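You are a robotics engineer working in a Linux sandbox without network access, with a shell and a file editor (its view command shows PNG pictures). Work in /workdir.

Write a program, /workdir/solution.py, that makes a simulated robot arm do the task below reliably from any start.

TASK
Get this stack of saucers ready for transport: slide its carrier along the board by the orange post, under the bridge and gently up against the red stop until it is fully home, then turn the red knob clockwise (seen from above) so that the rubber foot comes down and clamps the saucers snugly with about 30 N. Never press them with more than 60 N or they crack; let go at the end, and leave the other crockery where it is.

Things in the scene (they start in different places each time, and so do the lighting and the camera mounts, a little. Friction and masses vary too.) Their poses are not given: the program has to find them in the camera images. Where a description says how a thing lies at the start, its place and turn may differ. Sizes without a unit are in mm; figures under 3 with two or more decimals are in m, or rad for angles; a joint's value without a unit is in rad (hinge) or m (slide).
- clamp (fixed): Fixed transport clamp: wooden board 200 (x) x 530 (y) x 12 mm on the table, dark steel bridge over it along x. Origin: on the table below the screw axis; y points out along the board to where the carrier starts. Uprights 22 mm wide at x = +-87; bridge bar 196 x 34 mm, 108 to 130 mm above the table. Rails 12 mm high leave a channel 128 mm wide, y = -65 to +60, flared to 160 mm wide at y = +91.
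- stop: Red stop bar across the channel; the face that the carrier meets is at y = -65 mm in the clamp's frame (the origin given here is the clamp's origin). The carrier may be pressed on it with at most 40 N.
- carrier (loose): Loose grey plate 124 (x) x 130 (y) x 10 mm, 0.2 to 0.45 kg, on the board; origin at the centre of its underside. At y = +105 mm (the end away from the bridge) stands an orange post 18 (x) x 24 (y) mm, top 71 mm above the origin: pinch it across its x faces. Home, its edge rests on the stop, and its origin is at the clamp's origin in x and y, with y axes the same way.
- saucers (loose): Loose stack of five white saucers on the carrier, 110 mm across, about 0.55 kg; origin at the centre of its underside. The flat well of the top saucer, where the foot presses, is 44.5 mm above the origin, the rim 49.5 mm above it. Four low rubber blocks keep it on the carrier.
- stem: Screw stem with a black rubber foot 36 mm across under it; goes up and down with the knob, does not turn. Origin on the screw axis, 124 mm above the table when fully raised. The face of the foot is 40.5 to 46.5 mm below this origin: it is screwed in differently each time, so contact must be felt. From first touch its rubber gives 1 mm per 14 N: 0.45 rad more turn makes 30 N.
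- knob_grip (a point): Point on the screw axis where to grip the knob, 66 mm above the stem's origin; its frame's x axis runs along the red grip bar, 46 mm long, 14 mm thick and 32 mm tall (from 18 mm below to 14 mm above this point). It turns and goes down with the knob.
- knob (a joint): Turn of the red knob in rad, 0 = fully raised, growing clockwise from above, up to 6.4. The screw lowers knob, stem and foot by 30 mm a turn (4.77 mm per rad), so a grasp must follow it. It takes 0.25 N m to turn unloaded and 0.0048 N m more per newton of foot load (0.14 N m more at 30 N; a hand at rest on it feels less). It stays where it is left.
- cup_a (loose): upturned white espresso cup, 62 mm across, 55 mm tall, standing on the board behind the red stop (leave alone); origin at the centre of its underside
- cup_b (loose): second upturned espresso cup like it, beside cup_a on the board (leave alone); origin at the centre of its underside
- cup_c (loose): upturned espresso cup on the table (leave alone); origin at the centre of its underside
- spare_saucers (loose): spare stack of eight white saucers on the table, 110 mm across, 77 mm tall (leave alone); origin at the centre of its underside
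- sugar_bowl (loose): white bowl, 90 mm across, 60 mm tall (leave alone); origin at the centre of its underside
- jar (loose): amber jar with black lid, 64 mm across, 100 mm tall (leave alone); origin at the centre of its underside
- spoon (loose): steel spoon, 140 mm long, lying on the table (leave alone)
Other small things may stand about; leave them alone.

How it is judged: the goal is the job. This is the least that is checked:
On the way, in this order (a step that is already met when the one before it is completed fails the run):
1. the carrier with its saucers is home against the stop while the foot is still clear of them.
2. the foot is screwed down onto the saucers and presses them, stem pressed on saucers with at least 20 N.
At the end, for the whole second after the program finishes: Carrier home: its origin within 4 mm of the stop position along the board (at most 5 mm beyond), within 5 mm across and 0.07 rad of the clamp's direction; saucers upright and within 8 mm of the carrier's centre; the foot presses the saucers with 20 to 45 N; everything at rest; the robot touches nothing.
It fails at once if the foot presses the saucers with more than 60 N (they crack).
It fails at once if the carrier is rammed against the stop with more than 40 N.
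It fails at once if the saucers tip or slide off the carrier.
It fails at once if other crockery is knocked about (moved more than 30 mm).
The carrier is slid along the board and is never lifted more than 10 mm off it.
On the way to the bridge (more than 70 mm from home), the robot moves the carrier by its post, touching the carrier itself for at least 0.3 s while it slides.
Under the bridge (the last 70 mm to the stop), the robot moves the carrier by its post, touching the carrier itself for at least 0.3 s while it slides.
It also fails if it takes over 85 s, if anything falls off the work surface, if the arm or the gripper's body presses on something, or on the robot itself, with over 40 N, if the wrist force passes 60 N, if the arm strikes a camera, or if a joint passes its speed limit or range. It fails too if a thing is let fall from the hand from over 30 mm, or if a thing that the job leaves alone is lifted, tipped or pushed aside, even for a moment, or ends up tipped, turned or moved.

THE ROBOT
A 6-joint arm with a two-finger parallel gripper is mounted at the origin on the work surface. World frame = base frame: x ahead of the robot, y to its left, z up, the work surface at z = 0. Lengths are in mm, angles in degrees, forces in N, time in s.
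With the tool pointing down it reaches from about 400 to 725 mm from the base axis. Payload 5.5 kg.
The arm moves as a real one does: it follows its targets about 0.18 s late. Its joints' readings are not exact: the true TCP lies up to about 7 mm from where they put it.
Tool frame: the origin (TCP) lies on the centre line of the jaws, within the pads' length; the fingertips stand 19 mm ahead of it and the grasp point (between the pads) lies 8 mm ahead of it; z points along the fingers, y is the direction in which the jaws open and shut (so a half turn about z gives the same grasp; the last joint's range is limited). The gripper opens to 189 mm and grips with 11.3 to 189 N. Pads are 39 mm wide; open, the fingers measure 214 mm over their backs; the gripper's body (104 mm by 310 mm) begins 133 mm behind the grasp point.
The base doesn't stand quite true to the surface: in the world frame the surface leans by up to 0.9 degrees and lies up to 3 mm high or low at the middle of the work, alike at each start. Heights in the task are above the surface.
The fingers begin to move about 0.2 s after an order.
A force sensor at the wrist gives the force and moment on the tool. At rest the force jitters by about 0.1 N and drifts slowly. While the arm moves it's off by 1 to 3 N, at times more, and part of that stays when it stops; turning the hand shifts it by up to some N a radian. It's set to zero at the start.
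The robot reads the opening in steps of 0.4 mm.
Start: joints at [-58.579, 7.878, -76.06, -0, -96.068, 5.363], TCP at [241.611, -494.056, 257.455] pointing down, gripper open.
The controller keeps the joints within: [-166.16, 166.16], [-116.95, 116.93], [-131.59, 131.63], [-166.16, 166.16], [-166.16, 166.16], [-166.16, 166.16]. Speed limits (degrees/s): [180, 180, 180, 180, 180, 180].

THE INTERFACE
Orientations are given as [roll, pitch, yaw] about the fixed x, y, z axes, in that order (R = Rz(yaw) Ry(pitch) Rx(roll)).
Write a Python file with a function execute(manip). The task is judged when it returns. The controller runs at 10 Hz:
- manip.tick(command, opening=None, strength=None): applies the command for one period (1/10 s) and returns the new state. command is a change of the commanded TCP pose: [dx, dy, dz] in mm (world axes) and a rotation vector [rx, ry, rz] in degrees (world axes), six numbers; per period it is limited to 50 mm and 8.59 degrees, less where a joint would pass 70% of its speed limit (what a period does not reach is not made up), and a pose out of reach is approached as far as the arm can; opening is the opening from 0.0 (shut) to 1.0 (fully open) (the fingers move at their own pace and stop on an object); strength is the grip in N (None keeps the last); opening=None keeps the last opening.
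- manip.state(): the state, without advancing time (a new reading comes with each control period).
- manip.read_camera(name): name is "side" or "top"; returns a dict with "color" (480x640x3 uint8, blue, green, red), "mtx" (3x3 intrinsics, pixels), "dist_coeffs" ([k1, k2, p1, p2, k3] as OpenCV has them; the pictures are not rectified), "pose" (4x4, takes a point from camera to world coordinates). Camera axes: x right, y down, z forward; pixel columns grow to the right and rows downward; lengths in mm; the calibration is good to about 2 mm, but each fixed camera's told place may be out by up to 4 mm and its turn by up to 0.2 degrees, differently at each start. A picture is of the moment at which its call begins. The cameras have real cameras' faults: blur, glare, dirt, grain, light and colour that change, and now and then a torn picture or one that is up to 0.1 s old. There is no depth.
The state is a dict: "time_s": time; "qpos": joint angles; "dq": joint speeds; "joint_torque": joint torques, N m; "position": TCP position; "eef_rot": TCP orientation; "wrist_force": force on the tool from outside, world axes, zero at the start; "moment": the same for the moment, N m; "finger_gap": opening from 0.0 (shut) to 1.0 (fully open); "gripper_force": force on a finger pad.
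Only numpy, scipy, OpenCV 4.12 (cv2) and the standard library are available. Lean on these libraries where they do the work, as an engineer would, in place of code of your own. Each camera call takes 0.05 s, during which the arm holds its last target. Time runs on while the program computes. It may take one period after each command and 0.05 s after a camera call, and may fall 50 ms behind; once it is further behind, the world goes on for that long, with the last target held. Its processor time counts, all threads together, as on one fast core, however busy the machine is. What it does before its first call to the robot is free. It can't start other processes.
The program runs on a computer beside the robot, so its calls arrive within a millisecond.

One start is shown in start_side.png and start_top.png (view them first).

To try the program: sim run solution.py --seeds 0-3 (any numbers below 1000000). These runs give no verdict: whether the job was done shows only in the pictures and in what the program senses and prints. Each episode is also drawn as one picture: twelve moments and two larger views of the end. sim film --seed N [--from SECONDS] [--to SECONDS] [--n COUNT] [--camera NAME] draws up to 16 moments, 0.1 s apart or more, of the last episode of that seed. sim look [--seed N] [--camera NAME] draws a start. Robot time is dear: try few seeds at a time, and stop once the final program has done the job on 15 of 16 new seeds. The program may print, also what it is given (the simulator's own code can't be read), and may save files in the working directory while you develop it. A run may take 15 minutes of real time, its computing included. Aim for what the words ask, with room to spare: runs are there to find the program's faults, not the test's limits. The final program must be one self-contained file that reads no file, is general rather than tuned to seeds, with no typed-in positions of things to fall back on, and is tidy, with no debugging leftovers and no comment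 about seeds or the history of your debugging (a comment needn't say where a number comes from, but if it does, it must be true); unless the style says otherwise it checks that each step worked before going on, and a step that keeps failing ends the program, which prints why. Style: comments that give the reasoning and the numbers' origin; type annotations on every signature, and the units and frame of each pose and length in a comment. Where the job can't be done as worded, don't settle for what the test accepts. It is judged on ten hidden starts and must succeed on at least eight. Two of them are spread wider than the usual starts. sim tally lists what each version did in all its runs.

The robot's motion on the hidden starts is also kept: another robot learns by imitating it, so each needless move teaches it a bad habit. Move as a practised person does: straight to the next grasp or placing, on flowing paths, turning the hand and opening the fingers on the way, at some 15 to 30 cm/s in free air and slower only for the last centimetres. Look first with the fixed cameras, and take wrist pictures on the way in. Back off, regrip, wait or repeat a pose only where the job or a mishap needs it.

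View /workdir/start_side.png

View /workdir/start_top.png

```bash
cd /workdir; ls -la; sim --help; sim run --help; sim look --help; nproc; python3 -c "import cv2,scipy;print(cv2.__version__,scipy.__version__)"
```

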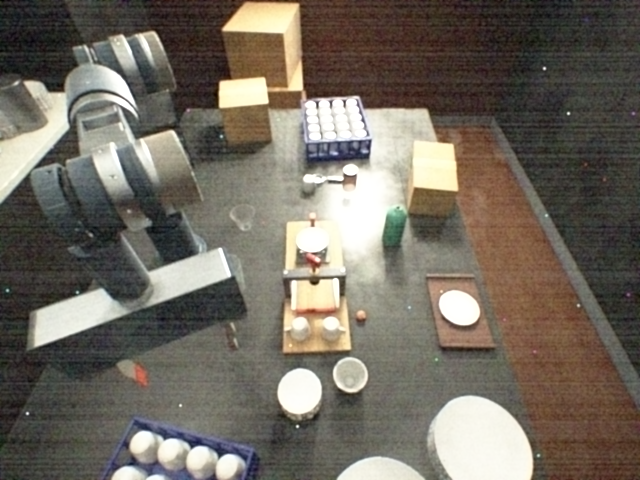

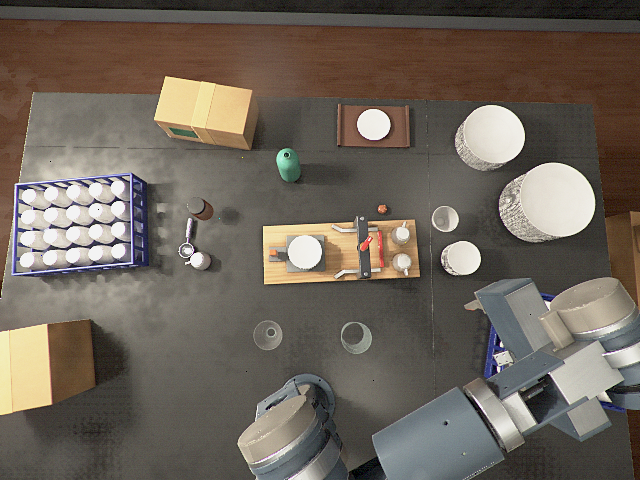

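```text
total 984
drwxr-xr-x  3 agent agent   4096 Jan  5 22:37 .
drwxr-xr-x 23 root  root    4096 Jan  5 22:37 ..
drwxr-xr-x  2 agent agent   4096 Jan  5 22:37 pics
-rw-r--r--  1 agent agent 436729 Jan  1  1970 start_side.png
-rw-r--r--  1 agent agent 556768 Jan  1  1970 start_top.png
usage: sim [-h] {run,look,film,tally} ...

positional arguments:
  {run,look,film,tally}

options:
  -h, --help            show this help message and exit
usage: sim run [-h] [--seeds SEEDS] [--film] program

positional arguments:
  program

options:
  -h, --help     show this help message and exit
  --seeds SEEDS
  --film
usage: sim look [-h] [--seed SEED] [--camera CAMERA]

options:
  -h, --help       show this help message and exit
  --seed SEED
  --camera CAMERA
4
4.12.0 1.16.1
```

```bash
cd /workdir; mkdir -p data; cat > grab.py <<'E'
import numpy as np, pickle, time, os
def execute(manip):
    d={'state':manip.state()}
    for n in ('top','side'):
        d[n]=[manip.read_camera(n) for _ in range(4)]
    print(d['state'])
    for n in ('top','side'):
        print({k:np.round(v,4).tolist() for k,v in d[n][0].items() if k!='color'})
    key='%.1f'%d['top'][0]['pose'][0][3]
    print('key',key)
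    pickle.dump(d,open('/workdir/data/g_%s.pkl'%key,'wb'))
E
time sim run grab.py --seeds 0-5; ls data pics; sim look --seed 7; sim film --help
```

```text
seed 0: ran (1.7 s)
  peaks (forces smoothed over 0.04 s; joint_speed as a share of its limit): {'wrist_N': 0.05, 'joint_speed': 0.0}
  printed:
    {'time_s': 0.0, 'qpos': array([-5.85800448e+01,  7.90505239e+00, -7.60759750e+01,  6.88180084e-03,
           -9.60678788e+01,  5.36033057e+00]), 'dq': array([ 0.01798203, -0.01826315, -0.03768592, -0.00726285, -0.06367287,
            0.00067493]), 'joint_torque': array([-1.96237518e-01, -7.01982656e+01,  4.42648064e+01, -2.71860771e+00,
            6.09938207e-03,  2.03425546e-02]), 'position': array([ 241.5830429 , -493.92193394,  257.053635  ]), 'eef_rot': array([-1.79997755e+02,  4.93315558e-02, -6.39396499e+01]), 'wrist_force': array([0., 0., 0.]), 'moment': array([-4.43421261e-05, -6.23907880e-04,  3.77408365e-04]), 'gripper_force': 0.0, 'finger_gap': 0.9995173949936359}
    {'mtx': [[366.73, 0.0, 320.78], [0.0, 366.79, 231.74], [0.0, 0.0, 1.0]], 'dist_coeffs': [-0.0328, 0.0366, -0.0002, 0.0, -0.0126], 'pose': [[-0.0059, -0.9869, 0.1614, 350.7445], [-1.0, 0.0054, -0.0039, -55.5117], [0.003, -0.1614, -0.9869, 1254.4053], [0.0, 0.0, 0.0, 1.0]]}
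    {'mtx': [[349.6933, 0.0, 320.8467], [0.0, 349.48, 244.4067], [0.0, 0.0, 1.0]], 'dist_coeffs': [0.0, 0.0, 0.0, 0.0, 0.0], 'pose': [[0.9995, 0.0302, -0.0095, 548.3115], [0.0287, -0.74, 0.672, -821.7784], [0.0133, -0.6719, -0.7405, 969.6786], [0.0, 0.0, 0.0, 1.0]]}
    key 350.7
seed 1: ran (1.7 s)
  peaks (forces smoothed over 0.04 s; joint_speed as a share of its limit): {'wrist_N': 0.05, 'joint_speed': 0.0}
  printed:
    {'time_s': 0.0, 'qpos': array([-5.85788592e+01,  7.90613893e+00, -7.60776284e+01,  5.70167200e-03,
           -9.60675439e+01,  5.36346652e+00]), 'dq': array([-0.01645875,  0.0060152 , -0.03034029,  0.01139241,  0.03216508,
            0.04413129]), 'joint_torque': array([-1.85281746e-01, -7.02645151e+01,  4.42898113e+01, -2.71110488e+00,
            6.19275560e-02,  4.71811987e-02]), 'position': array([ 241.58013453, -493.91342029,  257.0302381 ]), 'eef_rot': array([-1.79999151e+02,  5.16165006e-02, -6.39417253e+01]), 'wrist_force': array([0., 0., 0.]), 'moment': array([0.00723145, 0.00482069, 0.00272489]), 'gripper_force': 0.0, 'finger_gap': 0.9995173949936359}
    {'mtx': [[366.73, 0.0, 320.78], [0.0, 366.79, 231.74], [0.0, 0.0, 1.0]], 'dist_coeffs': [-0.0328, 0.0366, -0.0002, 0.0, -0.0126], 'pose': [[-0.02, -0.9853, 0.1698, 335.5672], [-0.9998, 0.02, -0.0016, -45.6709], [-0.0018, -0.1698, -0.9855, 1276.9457], [0.0, 0.0, 0.0, 1.0]]}
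    {'mtx': [[349.6933, 0.0, 320.8467], [0.0, 349.48, 244.4067], [0.0, 0.0, 1.0]], 'dist_coeffs': [0.0, 0.0, 0.0, 0.0, 0.0], 'pose': [[0.9999, -0.0056, -0.0113, 547.7315], [0.0033, -0.7474, 0.6644, -807.2271], [-0.0121, -0.6644, -0.7473, 983.8382], [0.0, 0.0, 0.0, 1.0]]}
    key 335.6
seed 2: ran (1.7 s)
  peaks (forces smoothed over 0.04 s; joint_speed as a share of its limit): {'wrist_N': 0.05, 'joint_speed': 0.0}
  printed:
    {'time_s': 0.0, 'qpos': array([-5.85772634e+01,  7.90617951e+00, -7.60768658e+01,  6.77124099e-03,
           -9.60688338e+01,  5.36441769e+00]), 'dq': array([-0.02266951, -0.02508004,  0.04386057,  0.03143469,  0.00803266,
           -0.03594636]), 'joint_torque': array([-1.96056024e-01, -7.03090487e+01,  4.42628320e+01, -2.71961488e+00,
            1.06836241e-02, -3.62584390e-02]), 'position': array([ 241.59863158, -493.89816009,  257.0352797 ]), 'eef_rot': array([-1.79998146e+02,  5.22814095e-02, -6.39409675e+01]), 'wrist_force': array([0., 0., 0.]), 'moment': array([-0.00011101,  0.00105057,  0.00079223]), 'gripper_force': 0.0, 'finger_gap': 0.9995173949936359}
    {'mtx': [[366.73, 0.0, 320.78], [0.0, 366.79, 231.74], [0.0, 0.0, 1.0]], 'dist_coeffs': [-0.0328, 0.0366, -0.0002, 0.0, -0.0126], 'pose': [[0.0146, -0.9863, 0.1645, 345.2234], [-0.9995, -0.0191, -0.0261, -27.756], [0.0289, -0.1641, -0.986, 1280.0643], [0.0, 0.0, 0.0, 1.0]]}
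    {'mtx': [[349.6933, 0.0, 320.8467], [0.0, 349.48, 244.4067], [0.0, 0.0, 1.0]], 'dist_coeffs': [0.0, 0.0, 0.0, 0.0, 0.0], 'pose': [[0.9998, 0.0209, 0.0034, 543.3145], [0.0138, -0.7649, 0.644, -804.5061], [0.0161, -0.6438, -0.7651, 1005.2105], [0.0, 0.0, 0.0, 1.0]]}
    key 345.2
seed 3: ran (1.7 s)
  peaks (forces smoothed over 0.04 s; joint_speed as a share of its limit): {'wrist_N': 0.05, 'joint_speed': 0.0}
  printed:
    {'time_s': 0.0, 'qpos': array([-5.85784133e+01,  7.90596618e+00, -7.60780500e+01,  6.63650662e-03,
           -9.60659482e+01,  5.36284182e+00]), 'dq': array([-0.0308715 ,  0.02211992,  0.01763975,  0.04134873, -0.03198406,
           -0.02425058]), 'joint_torque': array([-2.38340844e-01, -7.03838696e+01,  4.42514502e+01, -2.66293472e+00,
            3.45241820e-02, -7.11115845e-03]), 'position': array([ 241.59551584, -493.91618542,  257.0271914 ]), 'eef_rot': array([-1.79998099e+02,  5.03624779e-02, -6.39405559e+01]), 'wrist_force': array([0., 0., 0.]), 'moment': array([-0.00569292,  0.00089167,  0.00433985]), 'gripper_force': 0.0, 'finger_gap': 0.9995173949936359}
    {'mtx': [[366.73, 0.0, 320.78], [0.0, 366.79, 231.74], [0.0, 0.0, 1.0]], 'dist_coeffs': [-0.0328, 0.0366, -0.0002, 0.0, -0.0126], 'pose': [[0.0232, -0.9905, 0.1353, 358.477], [-0.9997, -0.022, 0.0102, -44.6774], [-0.0071, -0.1355, -0.9908, 1281.4989], [0.0, 0.0, 0.0, 1.0]]}
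    {'mtx': [[349.6933, 0.0, 320.8467], [0.0, 349.48, 244.4067], [0.0, 0.0, 1.0]], 'dist_coeffs': [0.0, 0.0, 0.0, 0.0, 0.0], 'pose': [[0.9997, 0.0244, -0.0042, 527.9047], [0.0211, -0.7479, 0.6635, -799.8417], [0.0131, -0.6634, -0.7482, 969.2774], [0.0, 0.0, 0.0, 1.0]]}
    key 358.5
seed 4: ran (1.7 s)
  peaks (forces smoothed over 0.04 s; joint_speed as a share of its limit): {'wrist_N': 0.05, 'joint_speed': 0.0}
  printed:
    {'time_s': 0.0, 'qpos': array([-5.85785798e+01,  7.90618884e+00, -7.60772006e+01,  7.58715944e-03,
           -9.60672966e+01,  5.36276100e+00]), 'dq': array([-0.01236622,  0.00902931, -0.00197682, -0.0087658 , -0.04513233,
            0.01252198]), 'joint_torque': array([-2.04866791e-01, -7.03482479e+01,  4.42512239e+01, -2.69957996e+00,
           -3.44983942e-02, -2.75125892e-02]), 'position': array([ 241.59802487, -493.90886399,  257.03137746]), 'eef_rot': array([-1.79997225e+02,  5.11693185e-02, -6.39405410e+01]), 'wrist_force': array([0., 0., 0.]), 'moment': array([ 0.00100988, -0.00188881,  0.0088387 ]), 'gripper_force': 0.0, 'finger_gap': 0.9995173949936359}
    {'mtx': [[366.73, 0.0, 320.78], [0.0, 366.79, 231.74], [0.0, 0.0, 1.0]], 'dist_coeffs': [-0.0328, 0.0366, -0.0002, 0.0, -0.0126], 'pose': [[0.0133, -0.985, 0.1718, 336.1857], [-0.9998, -0.011, 0.0145, -58.4791], [-0.0124, -0.1719, -0.985, 1281.2259], [0.0, 0.0, 0.0, 1.0]]}
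    {'mtx': [[349.6933, 0.0, 320.8467], [0.0, 349.48, 244.4067], [0.0, 0.0, 1.0]], 'dist_coeffs': [0.0, 0.0, 0.0, 0.0, 0.0], 'pose': [[0.9969, 0.0634, -0.0462, 563.3638], [0.0781, -0.7422, 0.6656, -833.6667], [0.0079, -0.6671, -0.7449, 998.4529], [0.0, 0.0, 0.0, 1.0]]}
    key 336.2
seed 5: ran (1.7 s)
  peaks (forces smoothed over 0.04 s; joint_speed as a share of its limit): {'wrist_N': 0.05, 'joint_speed': 0.0}
  printed:
    {'time_s': 0.0, 'qpos': array([-5.85783240e+01,  7.90493171e+00, -7.60775089e+01,  4.82849735e-03,
           -9.60670713e+01,  5.36127129e+00]), 'dq': array([ 0.00661029,  0.04979795, -0.01209159, -0.03098675, -0.00679555,
           -0.00010814]), 'joint_torque': array([-1.99869486e-01, -7.04408433e+01,  4.42006208e+01, -2.67629417e+00,
           -4.80581076e-02,  2.36548272e-02]), 'position': array([ 241.58158429, -493.91928426,  257.04376992]), 'eef_rot': array([-1.79999845e+02,  4.97439987e-02, -6.39390870e+01]), 'wrist_force': array([0., 0., 0.]), 'moment': array([-0.00850629, -0.00299176, -0.0007257 ]), 'gripper_force': 0.0, 'finger_gap': 0.9995173949936359}
    {'mtx': [[366.73, 0.0, 320.78], [0.0, 366.79, 231.74], [0.0, 0.0, 1.0]], 'dist_coeffs': [-0.0328, 0.0366, -0.0002, 0.0, -0.0126], 'pose': [[-0.0149, -0.9875, 0.1566, 344.5373], [-0.9997, 0.0119, -0.0198, -33.1839], [0.0177, -0.1569, -0.9875, 1268.3385], [0.0, 0.0, 0.0, 1.0]]}
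    {'mtx': [[349.6933, 0.0, 320.8467], [0.0, 349.48, 244.4067], [0.0, 0.0, 1.0]], 'dist_coeffs': [0.0, 0.0, 0.0, 0.0, 0.0], 'pose': [[0.9999, -0.0104, -0.0046, 531.8295], [-0.0047, -0.7415, 0.6709, -810.3377], [-0.0104, -0.6708, -0.7415, 988.0748], [0.0, 0.0, 0.0, 1.0]]}
    key 344.5
6 run
data:
g_335.6.pkl
g_336.2.pkl
g_344.5.pkl
g_345.2.pkl
g_350.7.pkl
g_358.5.pkl

pics:
picture: /workdir/pics/look_1.png
usage: sim film [-h] [--seed SEED] [--from START] [--to STOP] [--n N]
                [--camera CAMERA]

options:
  -h, --help       show this help message and exit
  --seed SEED
  --from START
  --to STOP
  --n N
  --camera CAMERA

real	0m12.433s
user	0m0.029s
sys	0m0.007s
```

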